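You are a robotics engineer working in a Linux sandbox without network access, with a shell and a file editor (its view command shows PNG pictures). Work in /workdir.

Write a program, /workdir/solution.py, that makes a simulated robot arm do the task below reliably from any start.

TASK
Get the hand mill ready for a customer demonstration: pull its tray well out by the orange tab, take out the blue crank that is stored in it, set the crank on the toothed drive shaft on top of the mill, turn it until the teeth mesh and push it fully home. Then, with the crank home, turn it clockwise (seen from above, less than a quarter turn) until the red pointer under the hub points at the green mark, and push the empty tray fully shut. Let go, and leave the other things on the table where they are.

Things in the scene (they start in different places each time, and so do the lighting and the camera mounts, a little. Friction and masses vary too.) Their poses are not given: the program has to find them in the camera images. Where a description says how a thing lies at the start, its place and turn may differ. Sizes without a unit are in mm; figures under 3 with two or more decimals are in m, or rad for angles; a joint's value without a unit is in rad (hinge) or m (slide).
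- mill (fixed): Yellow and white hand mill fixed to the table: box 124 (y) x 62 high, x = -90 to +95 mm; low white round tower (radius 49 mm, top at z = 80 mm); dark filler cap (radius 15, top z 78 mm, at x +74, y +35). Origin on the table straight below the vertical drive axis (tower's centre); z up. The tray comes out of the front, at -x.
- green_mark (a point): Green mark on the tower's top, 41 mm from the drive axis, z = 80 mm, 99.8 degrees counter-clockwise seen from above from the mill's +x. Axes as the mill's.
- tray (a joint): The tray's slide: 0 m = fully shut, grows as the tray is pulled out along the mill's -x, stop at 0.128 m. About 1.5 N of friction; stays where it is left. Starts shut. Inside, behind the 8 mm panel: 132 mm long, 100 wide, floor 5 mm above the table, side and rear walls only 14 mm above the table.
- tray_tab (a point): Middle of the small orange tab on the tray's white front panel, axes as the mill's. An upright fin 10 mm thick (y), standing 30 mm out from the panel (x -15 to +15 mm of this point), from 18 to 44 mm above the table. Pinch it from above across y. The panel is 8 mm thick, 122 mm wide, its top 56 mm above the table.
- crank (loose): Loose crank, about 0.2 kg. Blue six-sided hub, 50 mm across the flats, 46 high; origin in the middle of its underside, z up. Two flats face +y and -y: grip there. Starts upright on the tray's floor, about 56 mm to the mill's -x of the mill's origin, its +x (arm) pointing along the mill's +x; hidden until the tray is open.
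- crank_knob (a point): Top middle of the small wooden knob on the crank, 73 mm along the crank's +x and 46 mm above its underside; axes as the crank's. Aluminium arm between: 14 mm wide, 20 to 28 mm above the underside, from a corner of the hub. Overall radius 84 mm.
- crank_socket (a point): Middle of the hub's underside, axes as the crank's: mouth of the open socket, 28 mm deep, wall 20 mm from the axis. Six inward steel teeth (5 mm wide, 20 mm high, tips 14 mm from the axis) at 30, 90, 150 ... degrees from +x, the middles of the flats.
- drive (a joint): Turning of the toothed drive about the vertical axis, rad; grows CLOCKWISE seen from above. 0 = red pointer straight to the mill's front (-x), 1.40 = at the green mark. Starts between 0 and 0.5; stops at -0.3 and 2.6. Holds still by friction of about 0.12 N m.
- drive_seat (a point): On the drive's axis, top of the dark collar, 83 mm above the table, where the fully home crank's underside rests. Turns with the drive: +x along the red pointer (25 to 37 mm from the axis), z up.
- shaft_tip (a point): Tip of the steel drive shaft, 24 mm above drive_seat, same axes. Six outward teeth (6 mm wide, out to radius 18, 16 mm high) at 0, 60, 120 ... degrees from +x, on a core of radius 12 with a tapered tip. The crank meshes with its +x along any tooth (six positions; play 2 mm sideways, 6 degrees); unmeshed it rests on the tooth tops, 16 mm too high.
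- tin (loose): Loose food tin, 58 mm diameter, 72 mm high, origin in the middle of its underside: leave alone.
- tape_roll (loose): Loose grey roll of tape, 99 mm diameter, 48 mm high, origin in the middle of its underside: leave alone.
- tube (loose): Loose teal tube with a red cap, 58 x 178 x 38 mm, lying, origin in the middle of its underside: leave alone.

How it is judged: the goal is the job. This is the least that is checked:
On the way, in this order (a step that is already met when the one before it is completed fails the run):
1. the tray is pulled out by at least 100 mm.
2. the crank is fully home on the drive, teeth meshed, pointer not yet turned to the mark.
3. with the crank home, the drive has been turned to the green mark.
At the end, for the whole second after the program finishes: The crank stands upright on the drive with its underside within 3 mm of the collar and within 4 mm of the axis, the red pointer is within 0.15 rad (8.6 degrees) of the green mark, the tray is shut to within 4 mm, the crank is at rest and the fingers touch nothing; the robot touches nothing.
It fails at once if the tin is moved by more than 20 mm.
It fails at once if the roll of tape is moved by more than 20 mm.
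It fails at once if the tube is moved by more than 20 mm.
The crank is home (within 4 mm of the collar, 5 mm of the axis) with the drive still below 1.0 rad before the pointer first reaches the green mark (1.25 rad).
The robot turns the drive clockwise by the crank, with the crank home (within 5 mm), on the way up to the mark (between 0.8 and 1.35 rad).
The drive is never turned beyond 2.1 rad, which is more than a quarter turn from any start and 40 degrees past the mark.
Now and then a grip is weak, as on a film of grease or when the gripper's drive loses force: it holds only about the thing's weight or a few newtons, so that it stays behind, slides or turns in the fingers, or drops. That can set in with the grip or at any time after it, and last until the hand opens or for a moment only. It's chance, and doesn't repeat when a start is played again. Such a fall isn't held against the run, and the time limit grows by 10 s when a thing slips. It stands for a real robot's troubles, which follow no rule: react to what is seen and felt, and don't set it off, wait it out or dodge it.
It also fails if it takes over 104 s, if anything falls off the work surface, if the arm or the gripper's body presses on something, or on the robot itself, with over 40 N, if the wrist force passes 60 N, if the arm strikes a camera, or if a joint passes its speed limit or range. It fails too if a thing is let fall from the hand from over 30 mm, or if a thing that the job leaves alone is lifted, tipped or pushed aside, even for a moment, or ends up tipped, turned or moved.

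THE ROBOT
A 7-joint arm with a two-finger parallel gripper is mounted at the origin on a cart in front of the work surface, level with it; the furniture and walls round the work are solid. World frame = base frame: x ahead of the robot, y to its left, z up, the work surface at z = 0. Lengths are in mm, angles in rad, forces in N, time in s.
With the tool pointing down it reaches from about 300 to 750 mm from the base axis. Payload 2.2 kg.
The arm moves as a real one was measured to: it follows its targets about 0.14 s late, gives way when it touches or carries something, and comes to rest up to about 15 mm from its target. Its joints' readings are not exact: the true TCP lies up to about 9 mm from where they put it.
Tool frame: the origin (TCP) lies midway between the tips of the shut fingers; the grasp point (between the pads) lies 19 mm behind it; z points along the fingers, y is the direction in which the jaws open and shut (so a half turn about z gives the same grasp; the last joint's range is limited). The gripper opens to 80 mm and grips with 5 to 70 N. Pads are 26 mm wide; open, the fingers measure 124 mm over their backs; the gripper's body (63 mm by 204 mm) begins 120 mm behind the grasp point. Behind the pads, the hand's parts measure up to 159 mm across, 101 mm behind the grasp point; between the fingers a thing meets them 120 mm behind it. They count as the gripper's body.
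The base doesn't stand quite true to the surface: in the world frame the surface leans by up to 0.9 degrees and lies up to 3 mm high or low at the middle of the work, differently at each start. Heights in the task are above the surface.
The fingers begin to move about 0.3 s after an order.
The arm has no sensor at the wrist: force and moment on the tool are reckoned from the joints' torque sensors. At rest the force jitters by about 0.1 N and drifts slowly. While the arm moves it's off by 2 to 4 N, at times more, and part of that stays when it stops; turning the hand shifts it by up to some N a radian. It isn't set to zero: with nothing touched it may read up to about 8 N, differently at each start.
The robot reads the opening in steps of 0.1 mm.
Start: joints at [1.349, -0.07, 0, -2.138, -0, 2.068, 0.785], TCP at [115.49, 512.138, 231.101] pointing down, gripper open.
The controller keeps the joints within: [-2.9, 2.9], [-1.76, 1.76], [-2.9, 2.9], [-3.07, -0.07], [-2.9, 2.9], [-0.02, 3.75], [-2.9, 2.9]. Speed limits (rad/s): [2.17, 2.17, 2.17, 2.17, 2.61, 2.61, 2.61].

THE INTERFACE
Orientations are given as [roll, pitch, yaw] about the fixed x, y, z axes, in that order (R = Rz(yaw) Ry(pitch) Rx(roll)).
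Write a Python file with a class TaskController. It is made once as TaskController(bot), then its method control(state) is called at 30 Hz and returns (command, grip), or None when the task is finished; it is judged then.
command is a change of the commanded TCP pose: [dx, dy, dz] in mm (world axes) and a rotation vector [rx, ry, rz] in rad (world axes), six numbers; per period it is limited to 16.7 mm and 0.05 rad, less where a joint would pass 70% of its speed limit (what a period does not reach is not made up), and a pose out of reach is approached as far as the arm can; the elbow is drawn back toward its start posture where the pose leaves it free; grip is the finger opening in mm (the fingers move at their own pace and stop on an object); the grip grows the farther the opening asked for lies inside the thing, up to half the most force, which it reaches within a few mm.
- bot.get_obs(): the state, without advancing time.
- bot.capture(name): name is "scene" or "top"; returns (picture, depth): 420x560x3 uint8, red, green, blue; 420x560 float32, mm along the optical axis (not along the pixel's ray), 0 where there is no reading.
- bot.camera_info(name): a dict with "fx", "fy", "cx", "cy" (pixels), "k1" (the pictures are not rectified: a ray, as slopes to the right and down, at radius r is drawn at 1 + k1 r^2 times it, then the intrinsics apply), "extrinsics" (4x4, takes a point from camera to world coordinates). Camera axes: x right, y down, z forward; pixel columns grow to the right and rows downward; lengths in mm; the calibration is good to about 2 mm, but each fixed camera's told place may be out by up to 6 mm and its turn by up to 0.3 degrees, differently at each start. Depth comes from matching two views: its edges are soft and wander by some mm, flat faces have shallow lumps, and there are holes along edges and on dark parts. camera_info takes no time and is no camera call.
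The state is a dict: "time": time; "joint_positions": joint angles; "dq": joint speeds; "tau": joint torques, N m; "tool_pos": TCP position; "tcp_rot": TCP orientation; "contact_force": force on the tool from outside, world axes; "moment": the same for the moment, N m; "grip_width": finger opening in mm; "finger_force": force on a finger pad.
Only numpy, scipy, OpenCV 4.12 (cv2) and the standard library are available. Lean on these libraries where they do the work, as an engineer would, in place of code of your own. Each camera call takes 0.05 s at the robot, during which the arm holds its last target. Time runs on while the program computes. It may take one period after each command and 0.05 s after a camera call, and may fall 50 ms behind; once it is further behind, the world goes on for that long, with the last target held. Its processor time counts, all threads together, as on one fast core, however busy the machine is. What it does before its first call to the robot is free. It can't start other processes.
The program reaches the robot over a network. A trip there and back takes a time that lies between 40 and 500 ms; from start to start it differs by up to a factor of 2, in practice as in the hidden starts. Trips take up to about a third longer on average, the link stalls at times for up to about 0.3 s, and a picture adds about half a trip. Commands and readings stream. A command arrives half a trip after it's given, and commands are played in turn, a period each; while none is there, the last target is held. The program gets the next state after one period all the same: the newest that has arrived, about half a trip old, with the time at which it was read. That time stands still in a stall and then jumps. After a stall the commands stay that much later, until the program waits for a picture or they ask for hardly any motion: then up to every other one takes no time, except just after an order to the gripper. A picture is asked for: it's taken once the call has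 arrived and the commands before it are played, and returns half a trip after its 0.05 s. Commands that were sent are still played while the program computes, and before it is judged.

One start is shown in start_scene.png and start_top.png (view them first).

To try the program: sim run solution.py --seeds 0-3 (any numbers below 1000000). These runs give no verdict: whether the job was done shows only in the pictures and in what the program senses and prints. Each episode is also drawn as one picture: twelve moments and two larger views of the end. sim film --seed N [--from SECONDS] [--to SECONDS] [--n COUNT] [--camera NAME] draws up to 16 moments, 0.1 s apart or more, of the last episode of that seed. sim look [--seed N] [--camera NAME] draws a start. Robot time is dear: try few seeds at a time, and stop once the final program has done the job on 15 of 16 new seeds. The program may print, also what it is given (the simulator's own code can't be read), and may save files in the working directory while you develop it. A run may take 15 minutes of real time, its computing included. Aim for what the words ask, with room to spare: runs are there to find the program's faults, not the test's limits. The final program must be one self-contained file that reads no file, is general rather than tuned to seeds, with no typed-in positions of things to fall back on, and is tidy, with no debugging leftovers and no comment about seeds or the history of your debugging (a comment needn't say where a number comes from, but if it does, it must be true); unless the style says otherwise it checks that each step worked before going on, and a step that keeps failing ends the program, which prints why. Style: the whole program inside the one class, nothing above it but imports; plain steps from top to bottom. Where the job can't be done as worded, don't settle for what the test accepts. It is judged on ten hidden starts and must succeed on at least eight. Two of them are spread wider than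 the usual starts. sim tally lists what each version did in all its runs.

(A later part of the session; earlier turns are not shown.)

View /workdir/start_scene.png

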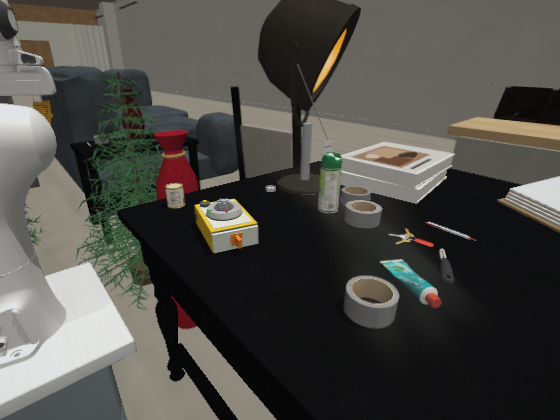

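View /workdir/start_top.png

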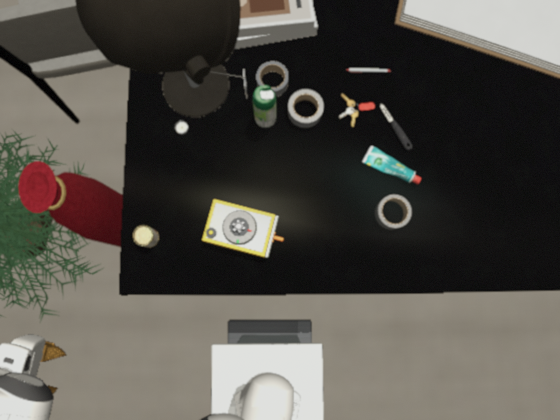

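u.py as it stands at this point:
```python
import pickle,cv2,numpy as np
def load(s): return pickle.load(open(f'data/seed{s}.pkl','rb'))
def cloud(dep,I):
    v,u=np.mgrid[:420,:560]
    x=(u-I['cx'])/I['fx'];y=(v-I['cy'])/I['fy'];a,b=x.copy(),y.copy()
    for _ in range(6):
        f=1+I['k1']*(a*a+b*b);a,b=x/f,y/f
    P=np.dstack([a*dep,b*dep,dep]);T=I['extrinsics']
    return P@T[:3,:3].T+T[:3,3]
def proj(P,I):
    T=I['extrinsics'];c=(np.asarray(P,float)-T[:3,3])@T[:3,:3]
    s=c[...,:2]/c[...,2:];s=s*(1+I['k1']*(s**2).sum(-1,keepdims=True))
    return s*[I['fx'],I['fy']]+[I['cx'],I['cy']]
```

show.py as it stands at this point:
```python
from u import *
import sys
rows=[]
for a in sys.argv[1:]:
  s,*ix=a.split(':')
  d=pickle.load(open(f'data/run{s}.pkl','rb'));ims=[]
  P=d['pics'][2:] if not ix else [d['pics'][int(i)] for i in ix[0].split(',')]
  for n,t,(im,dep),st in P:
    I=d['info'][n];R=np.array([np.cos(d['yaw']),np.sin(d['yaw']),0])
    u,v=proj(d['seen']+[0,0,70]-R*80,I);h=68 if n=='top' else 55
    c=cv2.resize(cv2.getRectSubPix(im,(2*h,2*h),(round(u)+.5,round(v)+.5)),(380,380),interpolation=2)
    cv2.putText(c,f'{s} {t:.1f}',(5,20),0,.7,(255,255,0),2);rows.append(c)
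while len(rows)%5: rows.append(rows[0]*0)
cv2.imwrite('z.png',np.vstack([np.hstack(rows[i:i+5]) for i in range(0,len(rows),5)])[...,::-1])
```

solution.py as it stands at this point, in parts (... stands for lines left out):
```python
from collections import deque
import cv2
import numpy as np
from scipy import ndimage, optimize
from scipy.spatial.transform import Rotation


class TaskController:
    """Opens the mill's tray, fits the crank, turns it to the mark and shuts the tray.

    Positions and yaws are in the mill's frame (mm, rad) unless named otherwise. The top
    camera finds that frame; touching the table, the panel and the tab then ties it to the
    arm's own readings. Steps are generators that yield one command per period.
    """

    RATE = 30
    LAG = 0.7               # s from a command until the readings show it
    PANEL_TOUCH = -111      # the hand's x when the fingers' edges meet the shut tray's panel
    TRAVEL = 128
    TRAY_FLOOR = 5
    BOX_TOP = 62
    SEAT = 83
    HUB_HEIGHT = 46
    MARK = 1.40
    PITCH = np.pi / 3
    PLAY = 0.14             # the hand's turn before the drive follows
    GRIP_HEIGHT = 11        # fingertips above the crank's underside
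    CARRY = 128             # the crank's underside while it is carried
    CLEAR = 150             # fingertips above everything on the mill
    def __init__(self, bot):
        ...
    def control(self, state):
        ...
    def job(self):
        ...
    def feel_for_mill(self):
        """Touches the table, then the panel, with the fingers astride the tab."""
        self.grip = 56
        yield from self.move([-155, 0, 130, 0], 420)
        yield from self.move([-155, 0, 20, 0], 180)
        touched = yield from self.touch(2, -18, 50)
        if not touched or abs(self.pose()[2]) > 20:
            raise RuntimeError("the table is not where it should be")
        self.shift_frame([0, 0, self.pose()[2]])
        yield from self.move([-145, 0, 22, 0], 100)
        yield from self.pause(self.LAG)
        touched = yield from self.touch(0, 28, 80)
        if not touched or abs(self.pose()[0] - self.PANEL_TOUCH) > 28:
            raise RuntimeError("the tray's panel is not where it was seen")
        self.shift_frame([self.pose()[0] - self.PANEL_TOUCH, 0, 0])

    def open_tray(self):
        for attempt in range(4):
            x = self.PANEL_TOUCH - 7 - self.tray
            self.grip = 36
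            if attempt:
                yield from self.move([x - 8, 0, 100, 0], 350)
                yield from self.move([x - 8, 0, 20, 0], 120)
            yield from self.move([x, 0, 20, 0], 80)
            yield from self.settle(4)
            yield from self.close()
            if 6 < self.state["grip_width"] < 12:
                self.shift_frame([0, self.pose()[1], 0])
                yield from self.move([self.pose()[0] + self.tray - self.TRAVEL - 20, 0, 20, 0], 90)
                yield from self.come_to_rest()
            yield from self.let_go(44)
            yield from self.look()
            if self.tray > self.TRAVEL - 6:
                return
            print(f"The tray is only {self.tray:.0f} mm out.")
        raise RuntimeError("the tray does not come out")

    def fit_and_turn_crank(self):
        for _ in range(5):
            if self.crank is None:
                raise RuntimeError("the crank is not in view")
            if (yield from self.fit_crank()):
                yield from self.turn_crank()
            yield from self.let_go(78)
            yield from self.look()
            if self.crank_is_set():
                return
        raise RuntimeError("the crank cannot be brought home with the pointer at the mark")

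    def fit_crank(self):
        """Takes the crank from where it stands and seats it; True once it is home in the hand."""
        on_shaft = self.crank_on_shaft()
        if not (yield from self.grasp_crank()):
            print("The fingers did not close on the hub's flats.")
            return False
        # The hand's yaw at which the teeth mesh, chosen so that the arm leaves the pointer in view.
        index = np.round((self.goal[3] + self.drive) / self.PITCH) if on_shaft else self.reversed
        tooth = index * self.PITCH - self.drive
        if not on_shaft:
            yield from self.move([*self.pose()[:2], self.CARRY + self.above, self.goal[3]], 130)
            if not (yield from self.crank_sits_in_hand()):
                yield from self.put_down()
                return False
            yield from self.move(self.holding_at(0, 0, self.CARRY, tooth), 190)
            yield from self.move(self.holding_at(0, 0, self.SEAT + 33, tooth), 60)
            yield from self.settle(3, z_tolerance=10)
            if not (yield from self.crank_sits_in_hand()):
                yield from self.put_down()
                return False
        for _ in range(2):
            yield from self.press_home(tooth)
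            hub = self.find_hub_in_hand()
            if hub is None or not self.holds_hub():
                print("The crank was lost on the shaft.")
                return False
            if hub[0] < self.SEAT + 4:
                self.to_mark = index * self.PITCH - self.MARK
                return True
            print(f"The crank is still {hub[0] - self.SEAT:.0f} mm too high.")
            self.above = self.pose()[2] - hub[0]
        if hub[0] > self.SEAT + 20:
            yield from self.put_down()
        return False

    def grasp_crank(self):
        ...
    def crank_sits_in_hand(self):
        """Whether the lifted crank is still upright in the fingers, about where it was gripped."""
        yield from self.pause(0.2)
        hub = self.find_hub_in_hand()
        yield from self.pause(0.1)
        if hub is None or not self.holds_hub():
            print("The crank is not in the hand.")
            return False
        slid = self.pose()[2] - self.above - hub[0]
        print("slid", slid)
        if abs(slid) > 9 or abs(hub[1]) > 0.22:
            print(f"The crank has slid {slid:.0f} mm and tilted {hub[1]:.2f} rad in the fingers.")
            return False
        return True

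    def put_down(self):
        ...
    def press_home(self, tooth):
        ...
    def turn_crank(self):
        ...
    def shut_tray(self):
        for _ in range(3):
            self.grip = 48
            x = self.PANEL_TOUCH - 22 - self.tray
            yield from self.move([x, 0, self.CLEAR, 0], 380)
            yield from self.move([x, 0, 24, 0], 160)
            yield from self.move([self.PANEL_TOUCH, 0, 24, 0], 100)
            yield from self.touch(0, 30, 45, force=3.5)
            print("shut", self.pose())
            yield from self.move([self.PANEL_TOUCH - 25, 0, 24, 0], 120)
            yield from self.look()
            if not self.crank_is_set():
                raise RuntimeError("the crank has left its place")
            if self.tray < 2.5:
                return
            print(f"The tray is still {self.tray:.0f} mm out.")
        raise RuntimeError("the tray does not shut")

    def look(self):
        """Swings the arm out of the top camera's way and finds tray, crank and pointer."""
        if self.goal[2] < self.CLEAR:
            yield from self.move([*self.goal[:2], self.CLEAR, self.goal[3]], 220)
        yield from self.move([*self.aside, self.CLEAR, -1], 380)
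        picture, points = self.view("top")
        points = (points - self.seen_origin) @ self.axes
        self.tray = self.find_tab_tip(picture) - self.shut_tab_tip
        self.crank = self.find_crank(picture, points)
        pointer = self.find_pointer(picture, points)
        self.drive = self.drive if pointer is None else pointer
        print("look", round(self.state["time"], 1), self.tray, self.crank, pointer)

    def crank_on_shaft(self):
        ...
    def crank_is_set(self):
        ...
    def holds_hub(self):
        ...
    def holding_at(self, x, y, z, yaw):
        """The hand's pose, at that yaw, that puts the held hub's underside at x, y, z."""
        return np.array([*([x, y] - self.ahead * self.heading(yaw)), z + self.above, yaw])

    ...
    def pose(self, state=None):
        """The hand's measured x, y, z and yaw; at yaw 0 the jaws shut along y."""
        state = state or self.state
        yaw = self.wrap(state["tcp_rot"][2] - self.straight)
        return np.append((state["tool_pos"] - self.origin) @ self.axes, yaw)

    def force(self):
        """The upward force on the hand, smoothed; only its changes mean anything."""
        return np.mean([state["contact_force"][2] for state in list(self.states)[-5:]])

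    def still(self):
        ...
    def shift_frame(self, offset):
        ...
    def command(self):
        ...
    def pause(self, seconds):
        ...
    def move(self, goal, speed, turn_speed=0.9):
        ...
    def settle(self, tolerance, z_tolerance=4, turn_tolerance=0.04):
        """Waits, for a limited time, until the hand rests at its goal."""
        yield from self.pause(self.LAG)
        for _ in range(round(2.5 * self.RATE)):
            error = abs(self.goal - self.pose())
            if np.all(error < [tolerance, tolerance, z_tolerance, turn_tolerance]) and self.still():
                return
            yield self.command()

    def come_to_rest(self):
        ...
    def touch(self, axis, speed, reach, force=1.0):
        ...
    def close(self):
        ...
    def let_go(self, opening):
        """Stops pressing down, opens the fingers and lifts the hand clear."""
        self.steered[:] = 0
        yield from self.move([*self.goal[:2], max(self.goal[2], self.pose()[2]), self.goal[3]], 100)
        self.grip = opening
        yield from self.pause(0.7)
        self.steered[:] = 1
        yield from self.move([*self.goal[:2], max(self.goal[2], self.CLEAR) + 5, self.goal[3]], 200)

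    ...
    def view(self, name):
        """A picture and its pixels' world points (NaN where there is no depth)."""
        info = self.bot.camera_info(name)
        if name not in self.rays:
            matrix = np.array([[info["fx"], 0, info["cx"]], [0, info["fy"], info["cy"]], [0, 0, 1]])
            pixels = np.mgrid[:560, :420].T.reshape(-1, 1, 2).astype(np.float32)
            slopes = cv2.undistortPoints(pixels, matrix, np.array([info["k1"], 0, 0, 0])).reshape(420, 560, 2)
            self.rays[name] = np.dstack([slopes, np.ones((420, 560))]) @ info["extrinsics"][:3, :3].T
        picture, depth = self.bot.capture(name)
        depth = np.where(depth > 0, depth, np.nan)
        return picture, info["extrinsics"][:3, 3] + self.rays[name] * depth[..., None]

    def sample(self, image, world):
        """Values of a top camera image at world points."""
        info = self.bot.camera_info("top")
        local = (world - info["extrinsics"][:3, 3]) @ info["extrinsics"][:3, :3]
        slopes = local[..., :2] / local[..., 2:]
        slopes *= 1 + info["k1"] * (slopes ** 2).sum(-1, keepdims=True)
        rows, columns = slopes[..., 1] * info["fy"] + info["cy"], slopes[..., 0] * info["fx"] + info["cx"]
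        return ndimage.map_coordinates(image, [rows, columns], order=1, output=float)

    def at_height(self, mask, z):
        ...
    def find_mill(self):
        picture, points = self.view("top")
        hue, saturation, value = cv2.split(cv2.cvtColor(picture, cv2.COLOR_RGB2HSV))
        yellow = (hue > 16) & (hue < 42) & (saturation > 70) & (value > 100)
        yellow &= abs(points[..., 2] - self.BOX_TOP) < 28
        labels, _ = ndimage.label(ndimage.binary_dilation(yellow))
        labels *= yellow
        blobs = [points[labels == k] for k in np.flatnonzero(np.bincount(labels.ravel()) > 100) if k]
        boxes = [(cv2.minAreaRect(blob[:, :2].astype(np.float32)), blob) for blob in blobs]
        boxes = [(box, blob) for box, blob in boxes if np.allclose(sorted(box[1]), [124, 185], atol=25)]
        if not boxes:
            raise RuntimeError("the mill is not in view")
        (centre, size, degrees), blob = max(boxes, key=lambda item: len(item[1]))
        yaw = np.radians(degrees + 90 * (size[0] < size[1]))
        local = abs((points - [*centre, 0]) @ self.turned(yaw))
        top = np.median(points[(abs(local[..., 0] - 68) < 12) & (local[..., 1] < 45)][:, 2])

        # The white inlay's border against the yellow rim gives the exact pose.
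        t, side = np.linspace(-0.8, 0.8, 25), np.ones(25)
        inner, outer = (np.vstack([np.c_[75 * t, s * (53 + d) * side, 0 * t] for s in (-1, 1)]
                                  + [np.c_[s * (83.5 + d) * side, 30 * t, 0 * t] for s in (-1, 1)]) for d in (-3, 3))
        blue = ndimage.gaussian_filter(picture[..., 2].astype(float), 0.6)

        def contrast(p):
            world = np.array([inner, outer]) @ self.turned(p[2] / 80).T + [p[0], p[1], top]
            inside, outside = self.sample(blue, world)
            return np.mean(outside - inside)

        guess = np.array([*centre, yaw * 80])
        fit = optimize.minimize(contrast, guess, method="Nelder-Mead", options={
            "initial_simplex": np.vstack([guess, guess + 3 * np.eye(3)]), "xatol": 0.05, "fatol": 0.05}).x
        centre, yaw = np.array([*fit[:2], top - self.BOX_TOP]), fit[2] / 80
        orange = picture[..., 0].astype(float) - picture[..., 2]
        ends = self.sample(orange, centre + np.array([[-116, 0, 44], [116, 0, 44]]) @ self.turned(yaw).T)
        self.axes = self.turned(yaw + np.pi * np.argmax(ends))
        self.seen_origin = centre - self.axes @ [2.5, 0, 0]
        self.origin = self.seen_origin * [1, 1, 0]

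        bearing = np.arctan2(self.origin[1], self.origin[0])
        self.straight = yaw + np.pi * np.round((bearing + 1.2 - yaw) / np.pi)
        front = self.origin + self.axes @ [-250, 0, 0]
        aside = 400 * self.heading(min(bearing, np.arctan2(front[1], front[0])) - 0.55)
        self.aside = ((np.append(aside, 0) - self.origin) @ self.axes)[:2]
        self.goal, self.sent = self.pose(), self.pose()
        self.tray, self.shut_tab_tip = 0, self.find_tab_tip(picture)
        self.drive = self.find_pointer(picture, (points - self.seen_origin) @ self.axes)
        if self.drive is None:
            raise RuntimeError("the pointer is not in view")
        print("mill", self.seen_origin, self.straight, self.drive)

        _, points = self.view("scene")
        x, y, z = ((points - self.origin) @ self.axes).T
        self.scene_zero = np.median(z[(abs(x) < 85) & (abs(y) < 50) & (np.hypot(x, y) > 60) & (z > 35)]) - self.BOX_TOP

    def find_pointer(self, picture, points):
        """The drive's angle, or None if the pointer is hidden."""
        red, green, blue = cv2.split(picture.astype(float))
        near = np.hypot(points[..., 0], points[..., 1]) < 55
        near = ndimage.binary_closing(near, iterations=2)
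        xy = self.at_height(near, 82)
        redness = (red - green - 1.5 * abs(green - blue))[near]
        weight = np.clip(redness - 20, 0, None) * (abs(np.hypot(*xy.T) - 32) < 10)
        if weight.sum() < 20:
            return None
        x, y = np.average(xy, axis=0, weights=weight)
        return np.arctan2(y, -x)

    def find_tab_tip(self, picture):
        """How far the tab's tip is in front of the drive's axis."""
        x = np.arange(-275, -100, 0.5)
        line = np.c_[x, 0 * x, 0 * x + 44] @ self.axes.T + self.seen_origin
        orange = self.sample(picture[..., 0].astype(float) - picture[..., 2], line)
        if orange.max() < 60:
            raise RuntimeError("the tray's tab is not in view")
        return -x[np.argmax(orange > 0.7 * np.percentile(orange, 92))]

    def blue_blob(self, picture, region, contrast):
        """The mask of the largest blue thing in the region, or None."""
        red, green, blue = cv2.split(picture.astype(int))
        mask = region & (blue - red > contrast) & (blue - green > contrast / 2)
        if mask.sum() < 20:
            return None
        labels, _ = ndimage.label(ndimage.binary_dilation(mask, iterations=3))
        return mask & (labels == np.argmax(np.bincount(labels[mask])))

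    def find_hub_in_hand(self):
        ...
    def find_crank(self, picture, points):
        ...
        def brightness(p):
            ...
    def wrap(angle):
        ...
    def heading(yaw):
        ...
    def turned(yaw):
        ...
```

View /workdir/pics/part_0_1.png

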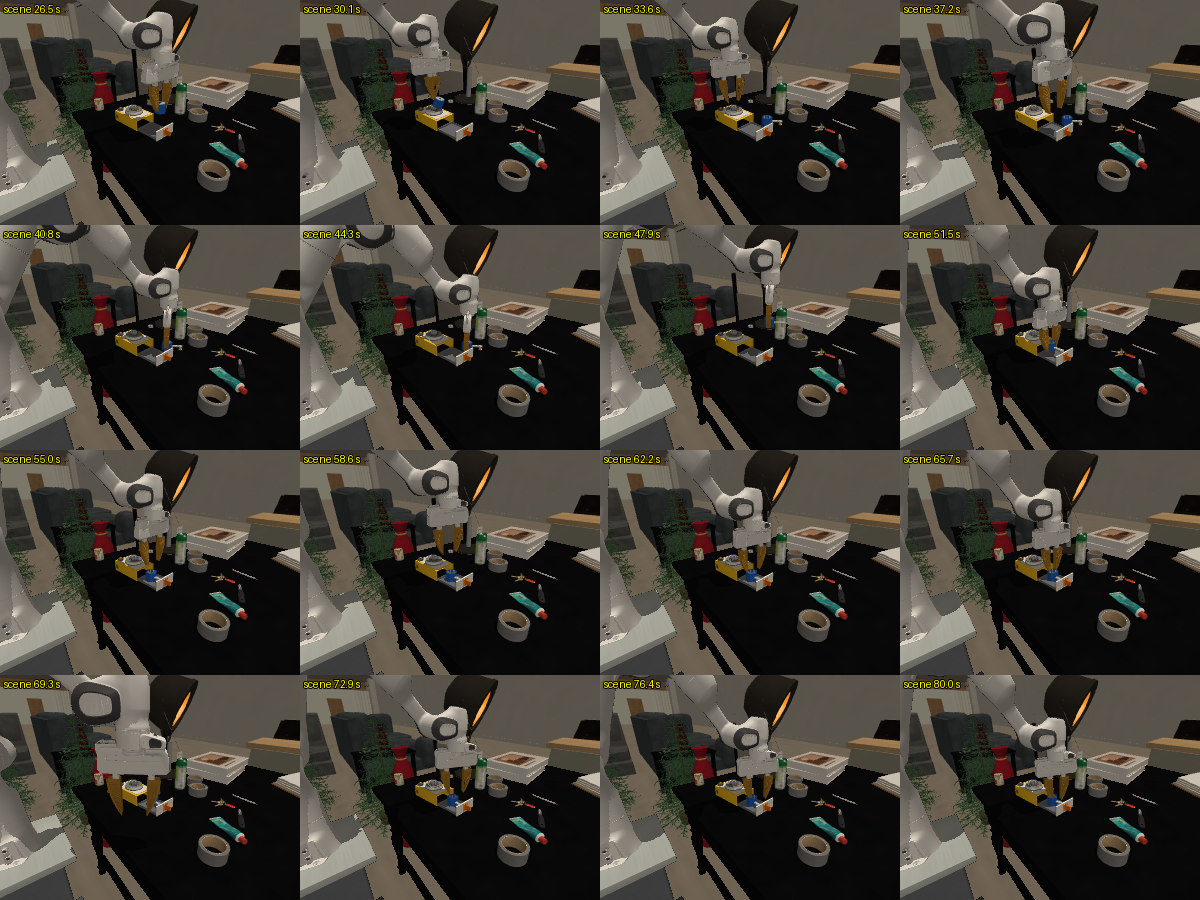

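```bash
cd /workdir; cat > solution.py <<'E'
from collections import deque

import cv2
import numpy as np
from scipy import ndimage, optimize
from scipy.spatial.transform import Rotation


class TaskController:
    """Opens the mill's tray, fits the crank, turns it to the mark and shuts the tray.

    Positions and yaws are in the mill's frame (mm, rad) unless named otherwise. The top
    camera finds that frame; touching the table, the panel and the tab then ties it to the
    arm's own readings. Steps are generators that yield one command per period.
    """

    RATE = 30
    LAG = 0.7               # s allowed for a command to show in the readings
    FRONT = -90             # x of the box's front
    BOX_TOP = 62
    SEAT = 83               # the crank's underside when it is home
    TRAY_FLOOR = 5
    TRAVEL = 128            # the tray's stroke
    OPEN_ENOUGH = 122       # from here on the knob is clear of the box
    PANEL_TOUCH = -111      # the hand's x when the fingers' edges meet the shut tray's panel
    TAB_HEIGHT = 21         # fingertips above the table when astride the tab
    HUB_HEIGHT = 46
    GRIP_HEIGHT = 11        # fingertips above the crank's underside
    CARRY = 128             # the crank's underside while it is carried
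    CLEAR = 150             # fingertips above everything on the mill
    MARK = 1.40
    PITCH = np.pi / 3       # from tooth to tooth
    PLAY = 0.14             # the hand's turn before the drive follows

    def __init__(self, bot):
        self.bot = bot
        self.grip = 80
        self.rays = {}
        self.states = deque(maxlen=self.RATE)
        self.goals = deque(maxlen=round(self.LAG * self.RATE))
        self.trim = np.zeros(4)
        self.steered = np.ones(4)
        self.steps = self.job()

    def control(self, state):
        self.state = state
        self.states.append(state)
        try:
            return next(self.steps), self.grip
        except StopIteration:
            print(f"Done: crank home, pointer at {self.drive:.2f} rad, tray {self.tray:.1f} mm from shut.")
        except RuntimeError as error:
            print("Stopped:", error)
        return None

    # ---- the job

    def job(self):
        self.find_mill()
        yield from self.feel_for_mill()
        yield from self.open_tray()
        yield from self.fit_and_turn_crank()
        yield from self.shut_tray()

    def feel_for_mill(self):
        """Touches the table, then the panel, and ends with the fingers astride the tab."""
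        self.grip = 56
        yield from self.move([-155, 0, self.CLEAR, 0], 420)
        yield from self.move([-155, 0, 20, 0], 180)
        touched = yield from self.touch(2, -18, 50)
        if not touched or abs(self.pose()[2]) > 20:
            raise RuntimeError("the table is not where it should be")
        self.shift_frame([0, 0, self.pose()[2]])
        yield from self.move([-145, 0, self.TAB_HEIGHT, 0], 100)
        yield from self.pause(self.LAG)
        touched = yield from self.touch(0, 28, 80)
        if not touched or abs(self.pose()[0] - self.PANEL_TOUCH) > 28:
            raise RuntimeError("the tray's panel is not where it was seen")
        self.shift_frame([self.pose()[0] - self.PANEL_TOUCH, 0, 0])

    def open_tray(self):
        for _ in range(4):
            if self.goal[2] > self.BOX_TOP:
                yield from self.straddle_tab()
            self.grip = 36
            yield from self.move([self.PANEL_TOUCH - 7 - self.tray, 0, self.TAB_HEIGHT, 0], 80)
            yield from self.settle(4, z_tolerance=6)
            yield from self.close()
            if 6 < self.state["grip_width"] < 12:
                self.shift_frame([0, self.pose()[1], 0])
                stop = self.pose()[0] + self.tray - self.TRAVEL
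                yield from self.move([stop - 20, 0, self.TAB_HEIGHT, 0], 90)
                yield from self.come_to_rest()
                yield from self.move([self.pose()[0] - 10, 0, self.TAB_HEIGHT, 0], 200)
            yield from self.let_go(44)
            yield from self.look()
            if self.tray > self.OPEN_ENOUGH:
                return
            print(f"The tray is only {self.tray:.0f} mm out.")
        raise RuntimeError("the tray does not come out")

    def fit_and_turn_crank(self):
        for _ in range(4):
            if self.tray < self.OPEN_ENOUGH and not self.crank_on_shaft():
                yield from self.open_tray()
            if self.crank is None:
                raise RuntimeError("no upright crank is in view; it is hidden or has fallen over")
            at_mark = yield from self.fit_crank()
            if at_mark is not None:
                yield from self.turn_crank(at_mark)
            yield from self.let_go(78)
            yield from self.look()
            if self.crank_is_set():
                return
            print(f"The crank is not set yet; the pointer is at {self.drive:.2f} rad.")
        raise RuntimeError("the crank cannot be brought home with the pointer at the mark")

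    def shut_tray(self):
        for _ in range(3):
            yield from self.straddle_tab()
            yield from self.move([self.PANEL_TOUCH, 0, self.TAB_HEIGHT, 0], 100)
            yield from self.touch(0, 30, 45, force=3.5)
            yield from self.move([self.PANEL_TOUCH - 25, 0, self.TAB_HEIGHT, 0], 120)
            yield from self.look()
            if not self.crank_is_set():
                raise RuntimeError("the crank has left its place")
            if self.tray < 2.5:
                return
            print(f"The tray is still {self.tray:.0f} mm out.")
        raise RuntimeError("the tray does not shut")

    # ---- parts of the job

    def straddle_tab(self):
        x = self.PANEL_TOUCH - 18 - self.tray
        self.grip = 52
        yield from self.move([x, 0, self.CLEAR, 0], 380)
        yield from self.move([x, 0, 75, 0], 180)
        yield from self.settle(8, z_tolerance=15)
        yield from self.move([x, 0, self.TAB_HEIGHT, 0], 130)

    def fit_crank(self):
        """Takes the crank from where it stands and seats it.

        Returns the held crank's yaw that goes with the mark, or None if it is not home.
        """
        on_shaft = self.crank_on_shaft()
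        yield from self.grasp_crank()
        if not self.holds_hub():
            print("The fingers did not close on the hub's flats.")
            return None

        # A crank held the other way round goes on the next tooth, or its arm would hide the pointer.
        tooth = round((self.goal[3] + self.drive) / self.PITCH) if on_shaft else self.reversed
        meshing = tooth * self.PITCH - self.drive
        if not on_shaft and not (yield from self.carry_to_shaft(meshing)):
            yield from self.put_down()
            return None

        for _ in range(2):
            yield from self.press_home(meshing)
            underside, _ = self.find_held_hub()
            if underside is None or not self.holds_hub():
                print("The grip was lost on the shaft.")
                return None
            if underside < self.SEAT + 6:
                return tooth * self.PITCH - self.MARK
            print(f"The crank is still {underside - self.SEAT:.0f} mm too high.")
            self.above = self.pose()[2] - underside
        if underside > self.SEAT + 20:
            yield from self.put_down()
        return None

    def grasp_crank(self):
        """Closes on the hub's flats and notes how the crank sits in the hand."""
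        x, y, z, yaw = self.crank
        half_turns = round((yaw + 0.5) / np.pi)
        yaw, self.reversed = yaw - np.pi * half_turns, half_turns % 2
        self.grip = 72
        yield from self.move([x, y, self.CLEAR, yaw], 380)
        yield from self.move([x, y, z + self.HUB_HEIGHT + 20, yaw], 160)
        yield from self.settle(5, z_tolerance=15)
        yield from self.move([x, y, z + self.GRIP_HEIGHT, yaw], 90)
        yield from self.settle(3)
        yield from self.close()
        self.steered[:] = 1
        hand = self.pose()
        self.ahead = (self.crank[:2] - hand[:2]) @ self.heading(hand[3])
        self.above = hand[2] - z

    def carry_to_shaft(self, yaw):
        """Brings the crank just above the shaft's tip; False if it slips on the way."""
        x, y, z, crank_yaw = self.crank
        under_box = x + 73 * np.cos(crank_yaw) + 14 - self.FRONT
        if z == self.TRAY_FLOOR and under_box > 0:
            x -= under_box
            yield from self.move(self.holding_at(x, y, z + 6, self.goal[3]), 40)
            yield from self.settle(3)
        yield from self.move(self.holding_at(x, y, self.CARRY, self.goal[3]), 130)
        if not (yield from self.crank_sits_in_hand()):
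            return False
        yield from self.move(self.holding_at(0, 0, self.CARRY, yaw), 190)
        yield from self.move(self.holding_at(0, 0, self.SEAT + 33, yaw), 60)
        yield from self.settle(3, z_tolerance=10)
        return (yield from self.crank_sits_in_hand())

    def crank_sits_in_hand(self):
        """Whether the lifted crank is still upright in the fingers; allows for a short slide."""
        yield from self.pause(0.2)
        underside, tilt = self.find_held_hub()
        yield from self.pause(0.1)
        if underside is None or not self.holds_hub():
            print("The crank is not in the hand.")
            return False
        slid = self.pose()[2] - self.above - underside
        if abs(slid) > 8 or abs(tilt) > 0.22:
            print(f"The crank has slid {slid:.0f} mm and tilted {tilt:.2f} rad in the fingers.")
            self.above += slid
        return abs(slid) < 16 and abs(tilt) <= 0.22

    def put_down(self):
        """Stands the crank, if it is still between the fingers, in the open tray."""
        if self.state["grip_width"] < 8:
            return
        x = -127 if self.reversed else -182
        if np.hypot(*(self.goal[:2] - [x, 0])) > 15 or abs(self.goal[3]) > 0.2:
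            yield from self.move([*self.goal[:2], self.CARRY + self.above + 10, self.goal[3]], 130)
            yield from self.move(self.holding_at(x, 0, self.CARRY + 10, 0), 190)
        yield from self.move(self.holding_at(x, 0, 80, 0), 110)
        yield from self.settle(4, z_tolerance=10)
        self.steered[2] = 0
        rest = self.force()
        while self.force() < rest + 8 and self.goal[2] > 0:
            self.goal = self.goal - [0, 0, (80 if self.goal[2] > self.above + 30 else 22) / self.RATE, 0]
            yield self.command()
        yield from self.come_to_rest()

    def press_home(self, yaw):
        """Presses down, circling and turning the crank to and fro while it rests too high."""
        aim = self.holding_at(0, 0, 0, yaw)
        rest, searched, seated = self.force(), 0, 0
        self.steered[2] = 0
        for _ in range(9 * self.RATE):
            height = self.pose()[2] - self.above - self.SEAT
            load = self.force() - rest
            if height < 9:          # meshed
                push, radius, twist = 13, 0, 0
            elif height < 20:       # on the tooth tops
                push, radius, twist = 7, 8, 0.45
            else:                   # on or above the shaft's tip
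                push, radius, twist = 6, 28, 0
            if searched or (load > 4 and self.still()):
                searched += 1 / self.RATE
            if searched or height < 9:
                self.steered[:] = 0
            swing = [*(radius * self.heading(4 * searched)), 0, twist * np.sin(2.5 * searched)]
            z = self.goal[2] - np.clip(2.2 * (push - load), -10, 16) / self.RATE
            self.goal = self.goal + 0.2 * (aim + min(searched / 2.5, 1) * np.array(swing) - self.goal)
            self.goal[2] = max(z, self.SEAT + self.above - 28)
            yield self.command()
            seated = seated + 1 if height < 9 and (load > 8 or height < -6) and self.still() else 0
            if seated > 5:
                return

    def turn_crank(self, at_mark):
        hand = self.pose()
        self.steered[3] = 1
        yaw = at_mark - self.PLAY * np.sign(self.MARK - self.drive)
        centre = hand[:2] + self.ahead * (self.heading(hand[3]) - self.heading(yaw))
        yield from self.move([*centre, self.goal[2] + 4, yaw], 50, turn_speed=0.8)
        yield from self.settle(np.inf, np.inf, 0.02)

    def look(self):
        """Swings the arm out of the top camera's way and finds tray, crank and pointer."""
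        if self.goal[2] < self.CLEAR:
            yield from self.move([*self.goal[:2], self.CLEAR, self.goal[3]], 220)
        yield from self.move([*self.aside, self.CLEAR, -1], 380)
        picture, points = self.view("top")
        points = (points - self.seen_origin) @ self.axes
        self.tray = self.find_tab_tip(picture) - self.shut_tab_tip
        self.crank = self.find_crank(picture, points)
        pointer = self.find_pointer(picture, points)
        if pointer is not None:
            self.drive = pointer
        elif self.crank_on_shaft():
            raise RuntimeError("the pointer is hidden, so the crank cannot be turned safely")

    def crank_on_shaft(self):
        return self.crank is not None and np.hypot(*self.crank[:2]) < 8 and self.crank[2] < self.SEAT + 22

    def crank_is_set(self):
        return self.crank_on_shaft() and self.crank[2] < self.SEAT + 8 and abs(self.drive - self.MARK) < 0.1

    def holds_hub(self):
        return 46 < self.state["grip_width"] < 53

    def holding_at(self, x, y, z, yaw):
        """The hand's pose, at that yaw, that puts the held hub's underside at x, y, z."""
        return np.array([*([x, y] - self.ahead * self.heading(yaw)), z + self.above, yaw])

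    # ---- moving

    def pose(self, state=None):
        """The hand's measured x, y, z and yaw; at yaw 0 the jaws shut along y."""
        state = state or self.state
        yaw = (state["tcp_rot"][2] - self.straight + np.pi) % (2 * np.pi) - np.pi
        return np.append((state["tool_pos"] - self.origin) @ self.axes, yaw)

    def force(self):
        """The upward force on the hand, smoothed; only its changes mean anything."""
        return np.mean([state["contact_force"][2] for state in list(self.states)[-5:]])

    def still(self):
        past = [state for state in self.states if state["time"] < self.state["time"] - 0.15]
        return bool(past) and np.all(abs(self.pose() - self.pose(past[-1])) < [0.7, 0.7, 0.7, 0.007])

    def shift_frame(self, offset):
        self.origin = self.origin + self.axes @ offset
        self.goal = self.goal - [*offset, 0]
        self.sent = self.sent - [*offset, 0]

    def command(self):
        """One period's command toward the goal.

        The soft arm stops short of its target, so each steered coordinate gets an integral
        trim while its goal is at rest, unless the open fingers are pressing on something.
        """
        self.goals.append(self.goal)
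        unit = np.array([1, 1, 1, 0.01])
        moving = np.ptp(self.goals, axis=0) > 3 * unit
        error = self.goal - self.pose()
        blocked = self.grip > 0 and self.state["finger_force"] > 2
        rate = np.where(moving, -0.5 * self.trim, 1.1 * error * (abs(error) > unit) * (not blocked))
        self.trim = np.clip(self.trim + self.steered * rate / self.RATE, -25 * unit, 25 * unit)
        step = self.goal + self.trim - self.sent
        self.sent = self.sent + step
        return [*(self.axes @ step[:3]), 0, 0, step[3]]

    def pause(self, seconds):
        for _ in range(round(seconds * self.RATE)):
            yield self.command()

    def move(self, goal, speed, turn_speed=0.9):
        start, way = self.goal, np.array(goal) - self.goal
        seconds = max(np.linalg.norm(way[:3]) / speed, abs(way[3]) / turn_speed) + 0.3
        for t in np.linspace(0, 1, round(seconds * self.RATE) + 1)[1:]:
            self.goal = start + t * t * (3 - 2 * t) * way
            yield self.command()

    def settle(self, tolerance, z_tolerance=4, turn_tolerance=0.04):
        """Waits, for a limited time, until the hand rests at its goal."""
        yield from self.pause(self.LAG)
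        for _ in range(round(2.5 * self.RATE)):
            error = abs(self.goal - self.pose())
            if np.all(error < [tolerance, tolerance, z_tolerance, turn_tolerance]) and self.still():
                return
            yield self.command()

    def come_to_rest(self):
        yield from self.settle(np.inf, np.inf, np.inf)

    def touch(self, axis, speed, reach, force=1.0):
        """Creeps along one axis until the fingers rest against something; False if they never do."""
        self.steered[axis] = 0
        end = self.goal[axis] + np.sign(speed) * reach
        for _ in range(round((reach / abs(speed) + 1.5) * self.RATE)):
            pressing = self.state["finger_force"] > force
            if pressing and self.still():
                break
            if not pressing and (end - self.goal[axis]) * speed > 0:
                self.goal = self.goal + np.eye(4)[axis] * speed / self.RATE
            yield self.command()
        self.steered[axis] = 1
        return pressing

    def close(self):
        """Closes the fingers, with the steering off so that the arm gives way to what they meet."""
        self.steered[:] = 0
        self.grip = 0
        yield from self.pause(1.0)
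        for _ in range(self.RATE):
            if self.state["finger_force"] > 25 and self.still():
                break
            yield self.command()

    def let_go(self, opening):
        """Stops pressing down, opens the fingers and lifts the hand clear."""
        self.steered[:] = 0
        if self.pose()[2] > self.goal[2] + 5:
            yield from self.move([*self.goal[:2], self.pose()[2], self.goal[3]], 100)
        self.grip = opening
        yield from self.pause(0.7)
        yield from self.move([*self.goal[:2], max(self.goal[2], self.CLEAR + 5), self.goal[3]], 200)
        self.steered[:] = 1

    # ---- seeing

    def view(self, name):
        """A picture and its pixels' world points (NaN where there is no depth)."""
        info = self.bot.camera_info(name)
        picture, depth = self.bot.capture(name)
        if name not in self.rays:
            rows, columns = depth.shape
            matrix = np.array([[info["fx"], 0, info["cx"]], [0, info["fy"], info["cy"]], [0, 0, 1]])
            pixels = np.mgrid[:columns, :rows].T.reshape(-1, 1, 2).astype(np.float32)
            slopes = cv2.undistortPoints(pixels, matrix, np.array([info["k1"], 0, 0, 0]))
            rays = np.dstack([slopes.reshape(rows, columns, 2), np.ones_like(depth)])
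            self.rays[name] = rays @ info["extrinsics"][:3, :3].T
        return picture, self.eye(name) + self.rays[name] * np.where(depth > 0, depth, np.nan)[..., None]

    def eye(self, name):
        return self.bot.camera_info(name)["extrinsics"][:3, 3]

    def sample(self, image, world):
        """Values of a top camera image at world points."""
        info = self.bot.camera_info("top")
        local = (world - self.eye("top")) @ info["extrinsics"][:3, :3]
        slopes = local[..., :2] / local[..., 2:]
        slopes *= 1 + info["k1"] * (slopes ** 2).sum(-1, keepdims=True)
        rows, columns = slopes[..., 1] * info["fy"] + info["cy"], slopes[..., 0] * info["fx"] + info["cx"]
        return ndimage.map_coordinates(image, [rows, columns], order=1, output=float)

    def find_mill(self):
        """Sets up the mill's frame, and reads the pointer and the shut tray."""
        picture, points = self.view("top")
        centre, yaw = self.fit_inlay(picture, *self.find_yellow_rim(picture, points))
        orange = picture[..., 0].astype(float) - picture[..., 2]
        tab_places = centre + np.array([[-116, 0, 44], [116, 0, 44]]) @ self.turned(yaw).T
        self.axes = self.turned(yaw + np.pi * np.argmax(self.sample(orange, tab_places)))
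        self.seen_origin = centre - self.axes @ [2.5, 0, 0]
        self.origin = self.seen_origin * [1, 1, 0]
        self.tray, self.shut_tab_tip = 0, self.find_tab_tip(picture)
        self.drive = self.find_pointer(picture, (points - self.seen_origin) @ self.axes)
        if self.drive is None:
            raise RuntimeError("the pointer is not in view")

        # The hand's world yaw that leaves the wrist room to turn, and a place out of the camera's way.
        tray_end = self.origin + self.axes @ [-250, 0, 0]
        bearings = [np.arctan2(y, x) for x, y, _ in (self.origin, tray_end)]
        self.straight = yaw + np.pi * round((bearings[0] + 1.2 - yaw) / np.pi)
        aside = np.append(400 * self.heading(min(bearings) - 0.55), 0)
        self.aside = ((aside - self.origin) @ self.axes)[:2]
        self.goal, self.sent = self.pose(), self.pose()

        # The scene camera's heights are reckoned from the box's top as that camera sees it.
        _, points = self.view("scene")
        x, y, z = ((points - self.origin) @ self.axes).T
        on_box = (abs(x) < 85) & (abs(y) < 50) & (np.hypot(x, y) > 60) & (z > 35)
        if on_box.sum() < 20:
            raise RuntimeError("the scene camera does not see the mill")
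        self.scene_zero = np.median(z[on_box]) - self.BOX_TOP

    def find_yellow_rim(self, picture, points):
        """The rough world centre of the box's top, and its yaw up to a half turn."""
        hue, saturation, value = cv2.split(cv2.cvtColor(picture, cv2.COLOR_RGB2HSV))
        yellow = (hue > 14) & (hue < 42) & (saturation > 70) & (value > 100)
        yellow &= abs(points[..., 2] - self.BOX_TOP) < 32
        labels = ndimage.label(ndimage.binary_dilation(yellow))[0] * yellow
        for label in np.argsort(-np.bincount(labels[yellow], minlength=1))[:5]:
            blob = points[yellow & (labels == label)]
            if len(blob) < 100:
                break
            centre, size, degrees = cv2.minAreaRect(blob[:, :2].astype(np.float32))
            if np.allclose(sorted(size), [124, 185], atol=25):
                yaw = np.radians(degrees + 90 * (size[0] < size[1]))
                x, y, z = ((points - [*centre, 0]) @ self.turned(yaw)).T
                return np.array([*centre, np.median(z[(abs(abs(x) - 68) < 12) & (abs(y) < 45)])]), yaw
        raise RuntimeError("the mill is not in view")

    def fit_inlay(self, picture, top, yaw):
        """The box's exact world centre on the table and its yaw, from the white inlay's border."""
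        t, lever = np.linspace(-0.8, 0.8, 25), 80
        outlines = np.array([
            np.vstack([np.c_[75 * t, np.full(25, side * (53 + margin)), 0 * t] for side in (-1, 1)]
                      + [np.c_[np.full(25, side * (83.5 + margin)), 30 * t, 0 * t] for side in (-1, 1)])
            for margin in (-3, 3)])
        blue = ndimage.gaussian_filter(picture[..., 2].astype(float), 0.6)

        def mismatch(p):
            inside, outside = self.sample(blue, outlines @ self.turned(p[2] / lever).T + [*p[:2], top[2]])
            return np.mean(outside - inside)

        guess = np.array([*top[:2], yaw * lever])
        options = {"initial_simplex": np.vstack([guess, guess + 3 * np.eye(3)]), "xatol": 0.05, "fatol": 0.05}
        x, y, arc = optimize.minimize(mismatch, guess, method="Nelder-Mead", options=options).x
        return np.array([x, y, top[2] - self.BOX_TOP]), arc / lever

    def find_pointer(self, picture, points):
        """The drive's angle, or None if the pointer is hidden."""
        tower = ndimage.binary_closing(np.hypot(points[..., 0], points[..., 1]) < 55, iterations=2)
        eye, rays = (self.eye("top") - self.seen_origin) @ self.axes, self.rays["top"][tower] @ self.axes
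        places = eye[:2] + rays[:, :2] * (self.SEAT - 1 - eye[2]) / rays[:, 2:]
        red, green, blue = picture[tower].astype(float).T
        weights = np.clip(red - green - 1.5 * abs(green - blue) - 20, 0, None) * (abs(np.hypot(*places.T) - 32) < 10)
        if weights.sum() < 20:
            return None
        x, y = np.average(places, axis=0, weights=weights)
        return np.arctan2(y, -x)

    def find_tab_tip(self, picture):
        """How far the tab's tip is in front of the drive's axis."""
        x = np.arange(-266, -100, 0.5)
        line = np.c_[x, 0 * x, 0 * x + 44] @ self.axes.T + self.seen_origin
        orange = self.sample(picture[..., 0].astype(float) - picture[..., 2], line)
        level = np.percentile(orange, 92)
        if level < 50:
            raise RuntimeError("the tray's tab is not in view")
        return -x[np.argmax(orange > 0.7 * level)]

    def find_crank(self, picture, points):
        """The upright crank's x, y, z and yaw, or None."""
        around = (np.hypot(points[..., 0] - self.FRONT, points[..., 1]) < 300) & (points[..., 2] < 180)
        blue = self.blue_blob(picture, around, 30)
        if blue is None:
            return None
        centre, _ = cv2.minEnclosingCircle(points[blue][:, :2].astype(np.float32))
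        distance = np.linalg.norm(points[..., :2] - centre, axis=2)
        top = np.median(points[distance < 16, 2]) + 2
        if not top > self.HUB_HEIGHT - 14:
            return None
        if top < self.BOX_TOP and -self.tray < centre[0] - self.FRONT < 0 and abs(centre[1]) < 30:
            top = self.TRAY_FLOOR + self.HUB_HEIGHT

        # The hub's bright cap, with its dark dot and blue rim, gives the centre and shows that it is upright.
        red = picture[..., 0].astype(float)
        rings = np.multiply.outer([2, 12, 19, 26], self.heading(np.radians(np.arange(0, 360, 10))).T)

        def brightness(p):
            local = np.dstack([p + rings, np.full(rings.shape[:2], top)])
            return self.sample(red, local @ self.axes.T + self.seen_origin)

        centre = optimize.brute(lambda p: brightness(p).mean(1) @ [1, -1, -1, 1], [(c - 9, c + 9) for c in centre], Ns=7)
        dot, cap, _, rim = brightness(centre)
        if max(dot.mean(), rim.mean()) > 0.85 * np.median(cap):
            return None

        # The arm is the narrow ridge that leaves the hub; the orange tab must not count.
        cloud = points[(distance < 100) & (red - picture[..., 2] < 55)] - [*centre, top]
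        cloud = cloud[(cloud[:, 2] > -28) & (cloud[:, 2] < 8), :2]
        yaws = np.radians(np.arange(-180, 180, 2))
        along, across = cloud @ self.heading(yaws), abs(cloud @ self.heading(yaws + np.pi / 2))
        votes = ((abs(along - 62) < 22) * ((across < 9) - 0.5 * (abs(across - 23) < 9))).sum(0)
        yaw = yaws[np.argmax(ndimage.gaussian_filter1d(votes, 2, mode="wrap"))]
        return np.array([*centre, top - self.HUB_HEIGHT, yaw])

    def find_held_hub(self):
        """The height of the held hub's underside and its tilt, from the scene camera, or two Nones."""
        picture, points = self.view("scene")
        near = np.all(abs(points - self.state["tool_pos"] - [0, 0, 30]) < [60, 60, 110], axis=2)
        blue = self.blue_blob(picture, ndimage.binary_dilation(near, iterations=3), 40)
        if blue is None:
            return None, None
        face = ndimage.binary_erosion(blue, iterations=2) & near
        if face.sum() < 12:
            return None, None
        eye, rays = self.eye("scene"), self.rays["scene"]
        distances = np.hypot(*(points[face] - eye)[:, :2].T)
        heights = eye[2] - self.scene_zero + np.median(distances) * rays[..., 2] / np.hypot(rays[..., 0], rays[..., 1])
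        return np.percentile(heights[blue], 2) - 1.5, np.polyfit(heights[face], distances, 1)[0]

    @staticmethod
    def blue_blob(picture, region, contrast):
        """The mask of the largest blue thing in the region, or None."""
        red, green, blue = cv2.split(picture.astype(np.int16))
        mask = region & (blue - red > contrast) & (blue - green > contrast / 2)
        if mask.sum() < 20:
            return None
        labels, _ = ndimage.label(ndimage.binary_dilation(mask, iterations=3))
        return mask & (labels == np.argmax(np.bincount(labels[mask])))

    @staticmethod
    def heading(yaw):
        return np.array([np.cos(yaw), np.sin(yaw)])

    @staticmethod
    def turned(yaw):
        return Rotation.from_euler("z", yaw).as_matrix()
E
python3 - <<'E'
s=open('wrap.txt').read()
s=s.replace("    def fault(s,st,r,tag): return r\n","""    def fault(s,st,r,tag): return r
    def look(s):
        yield from super().look(); print('look',round(s.state['time'],1),s.tray,s.crank,round(s.drive,3))
    def press_home(s,y):
        t=s.state['time'];yield from super().press_home(y); print('pressed',round(s.state['time']-t,1),s.pose()-s.holding_at(0,0,83,y))
    def find_held_hub(s):
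        r=super().find_held_hub();print('hub',r[0] and np.array(r));return r
""").replace("        if r is None:\n","        if r is not None and st['time']>102: print('TIMEOUT');r=None\n        if r is None:\n")
open('wrap.txt','w').write(s)
E
cat > off2.py <<'E'
from u import *
import solution,sys
np.set_printoptions(precision=2,suppress=True)
for s in sys.argv[1:]:
  try: d=pickle.load(open(f'data/run{s}.pkl','rb'))
  except: continue
  class B:
        def camera_info(s,n):return d['info'][n]
        def capture(s,n):return d['pics'][s.k][2] if d['pics'][s.k][0]==n else d['pics'][1][2]
  b=B();b.k=0;c=solution.TaskController(b);c.state=d['pics'][0][3];c.find_mill()
  for b.k,(n,t,_,st) in enumerate(d['pics']):
        c.state=st
        if n=='top':
            p,P=c.view('top');P=(P-c.seen_origin)@c.axes;c.tray=c.find_tab_tip(p)-c.shut_tab_tip
            r,g,bl=cv2.split(p.astype('i2'));m=(np.hypot(P[...,0]+90,P[...,1])<300)&(bl-r>30)&(bl-g>15)
            print(s,round(t,1),c.tray,c.find_crank(p,P),'blue',m.sum(),c.find_pointer(p,P))
E
python3 off2.py 0 2 3 4 5 6 8 9
```

```text
0 0.0 0.0 None blue 0 0.26724633573928125
0 17.6 127.5 [-185.03    4.89    5.     -0.03] blue 98 0.2683003951845856
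0 33.8 127.0 None blue 302 0.26817377781448376
0 43.8 126.0 None blue 298 0.2668752438072807
0 56.0 123.0 None blue 305 0.2659190809298021
0 65.6 125.0 [-171.78  -38.23    5.      1.12] blue 299 0.2667851088734281
0 77.1 97.5 [-137.99   16.01    5.     -2.23] blue 109 0.2674151624938321
2 0.0 0.0 None blue 0 0.13497038378578916
2 18.4 127.5 [-185.95    2.62    5.     -0.03] blue 103 0.13514833312927554
2 34.4 127.5 [-2.   -1.85 87.04 -0.14] blue 123 0.13957519623473966
2 50.1 127.5 [-2.06  0.05 86.02 -1.57] blue 129 1.423277197765523
2 59.3 0.0 [-2.39  0.12 87.33 -1.54] blue 129 1.4232323645997718
3 0.0 0.0 None blue 0 0.3733179868817714
3 18.4 128.0 [-186.15   -0.64    5.     -0.07] blue 104 0.37317120994786784
3 34.5 128.0 [-1.97  2.42 84.54 -0.38] blue 132 0.3709968610256793
3 51.0 128.0 [-1.54  2.47 84.74 -1.5 ] blue 134 1.3826890447465416
3 59.4 0.0 [-1.63  2.66 85.32 -1.5 ] blue 132 1.3823193970604073
4 0.0 0.0 None blue 0 0.3082564276365619
4 20.8 128.5 [-184.62   -1.72    5.     -0.03] blue 128 0.3082734940526048
4 49.0 128.5 [-0.36  0.51 84.05 -1.57] blue 134 1.3793545681540655
4 57.8 0.0 [-0.43  0.7  84.97 -1.57] blue 136 1.3787890501189595
5 0.0 0.0 None blue 0 0.02747830565208998
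5 18.4 127.0 [-186.89   -1.76    5.     -0.03] blue 112 0.0277898632281089
5 41.8 127.0 [-1.34  0.41 80.16 -1.5 ] blue 130 1.3460458291305861
5 50.7 0.0 [-1.67  0.75 81.71 -1.5 ] blue 131 1.3464020966904242
6 0.0 0.0 None blue 0 0.32504871617262016
6 18.7 126.0 [-183.81    0.64    5.      0.  ] blue 106 0.3252896976349419
6 52.7 126.0 [-1.54  2.13 84.47 -0.35] blue 124 0.3311044757032198
6 69.6 126.0 [-1.03  0.53 84.03 -1.57] blue 111 1.4064638672161465
6 78.4 0.0 [-0.99  0.49 83.78 -1.57] blue 118 1.4074869380703163
8 0.0 0.0 None blue 0 0.03751354661023285
8 21.1 54.0 [-109.88   -1.63    5.      0.56] blue 69 0.036748484129479224
8 33.1 127.5 [-184.18   -1.82    5.     -0.03] blue 92 0.03775505256087825
8 59.3 127.5 [-0.81 -0.13 84.73 -1.47] blue 110 1.4532817898930839
8 68.2 0.0 [-0.77 -0.2  84.09 -1.5 ] blue 110 1.4545494268349748
9 0.0 0.0 None blue 0 0.014371453396899105
9 18.8 128.0 [-184.45    5.72    5.      0.03] blue 111 0.01452985557999182
9 31.0 127.0 [-177.74   12.38    5.      0.28] blue 102 0.01442964932275662
9 55.6 127.0 [-1.08  0.19 82.61 -1.54] blue 135 1.3600802644885732
9 64.5 0.0 [-1.27  0.46 83.79 -1.5 ] blue 136 1.3607241502739305
```

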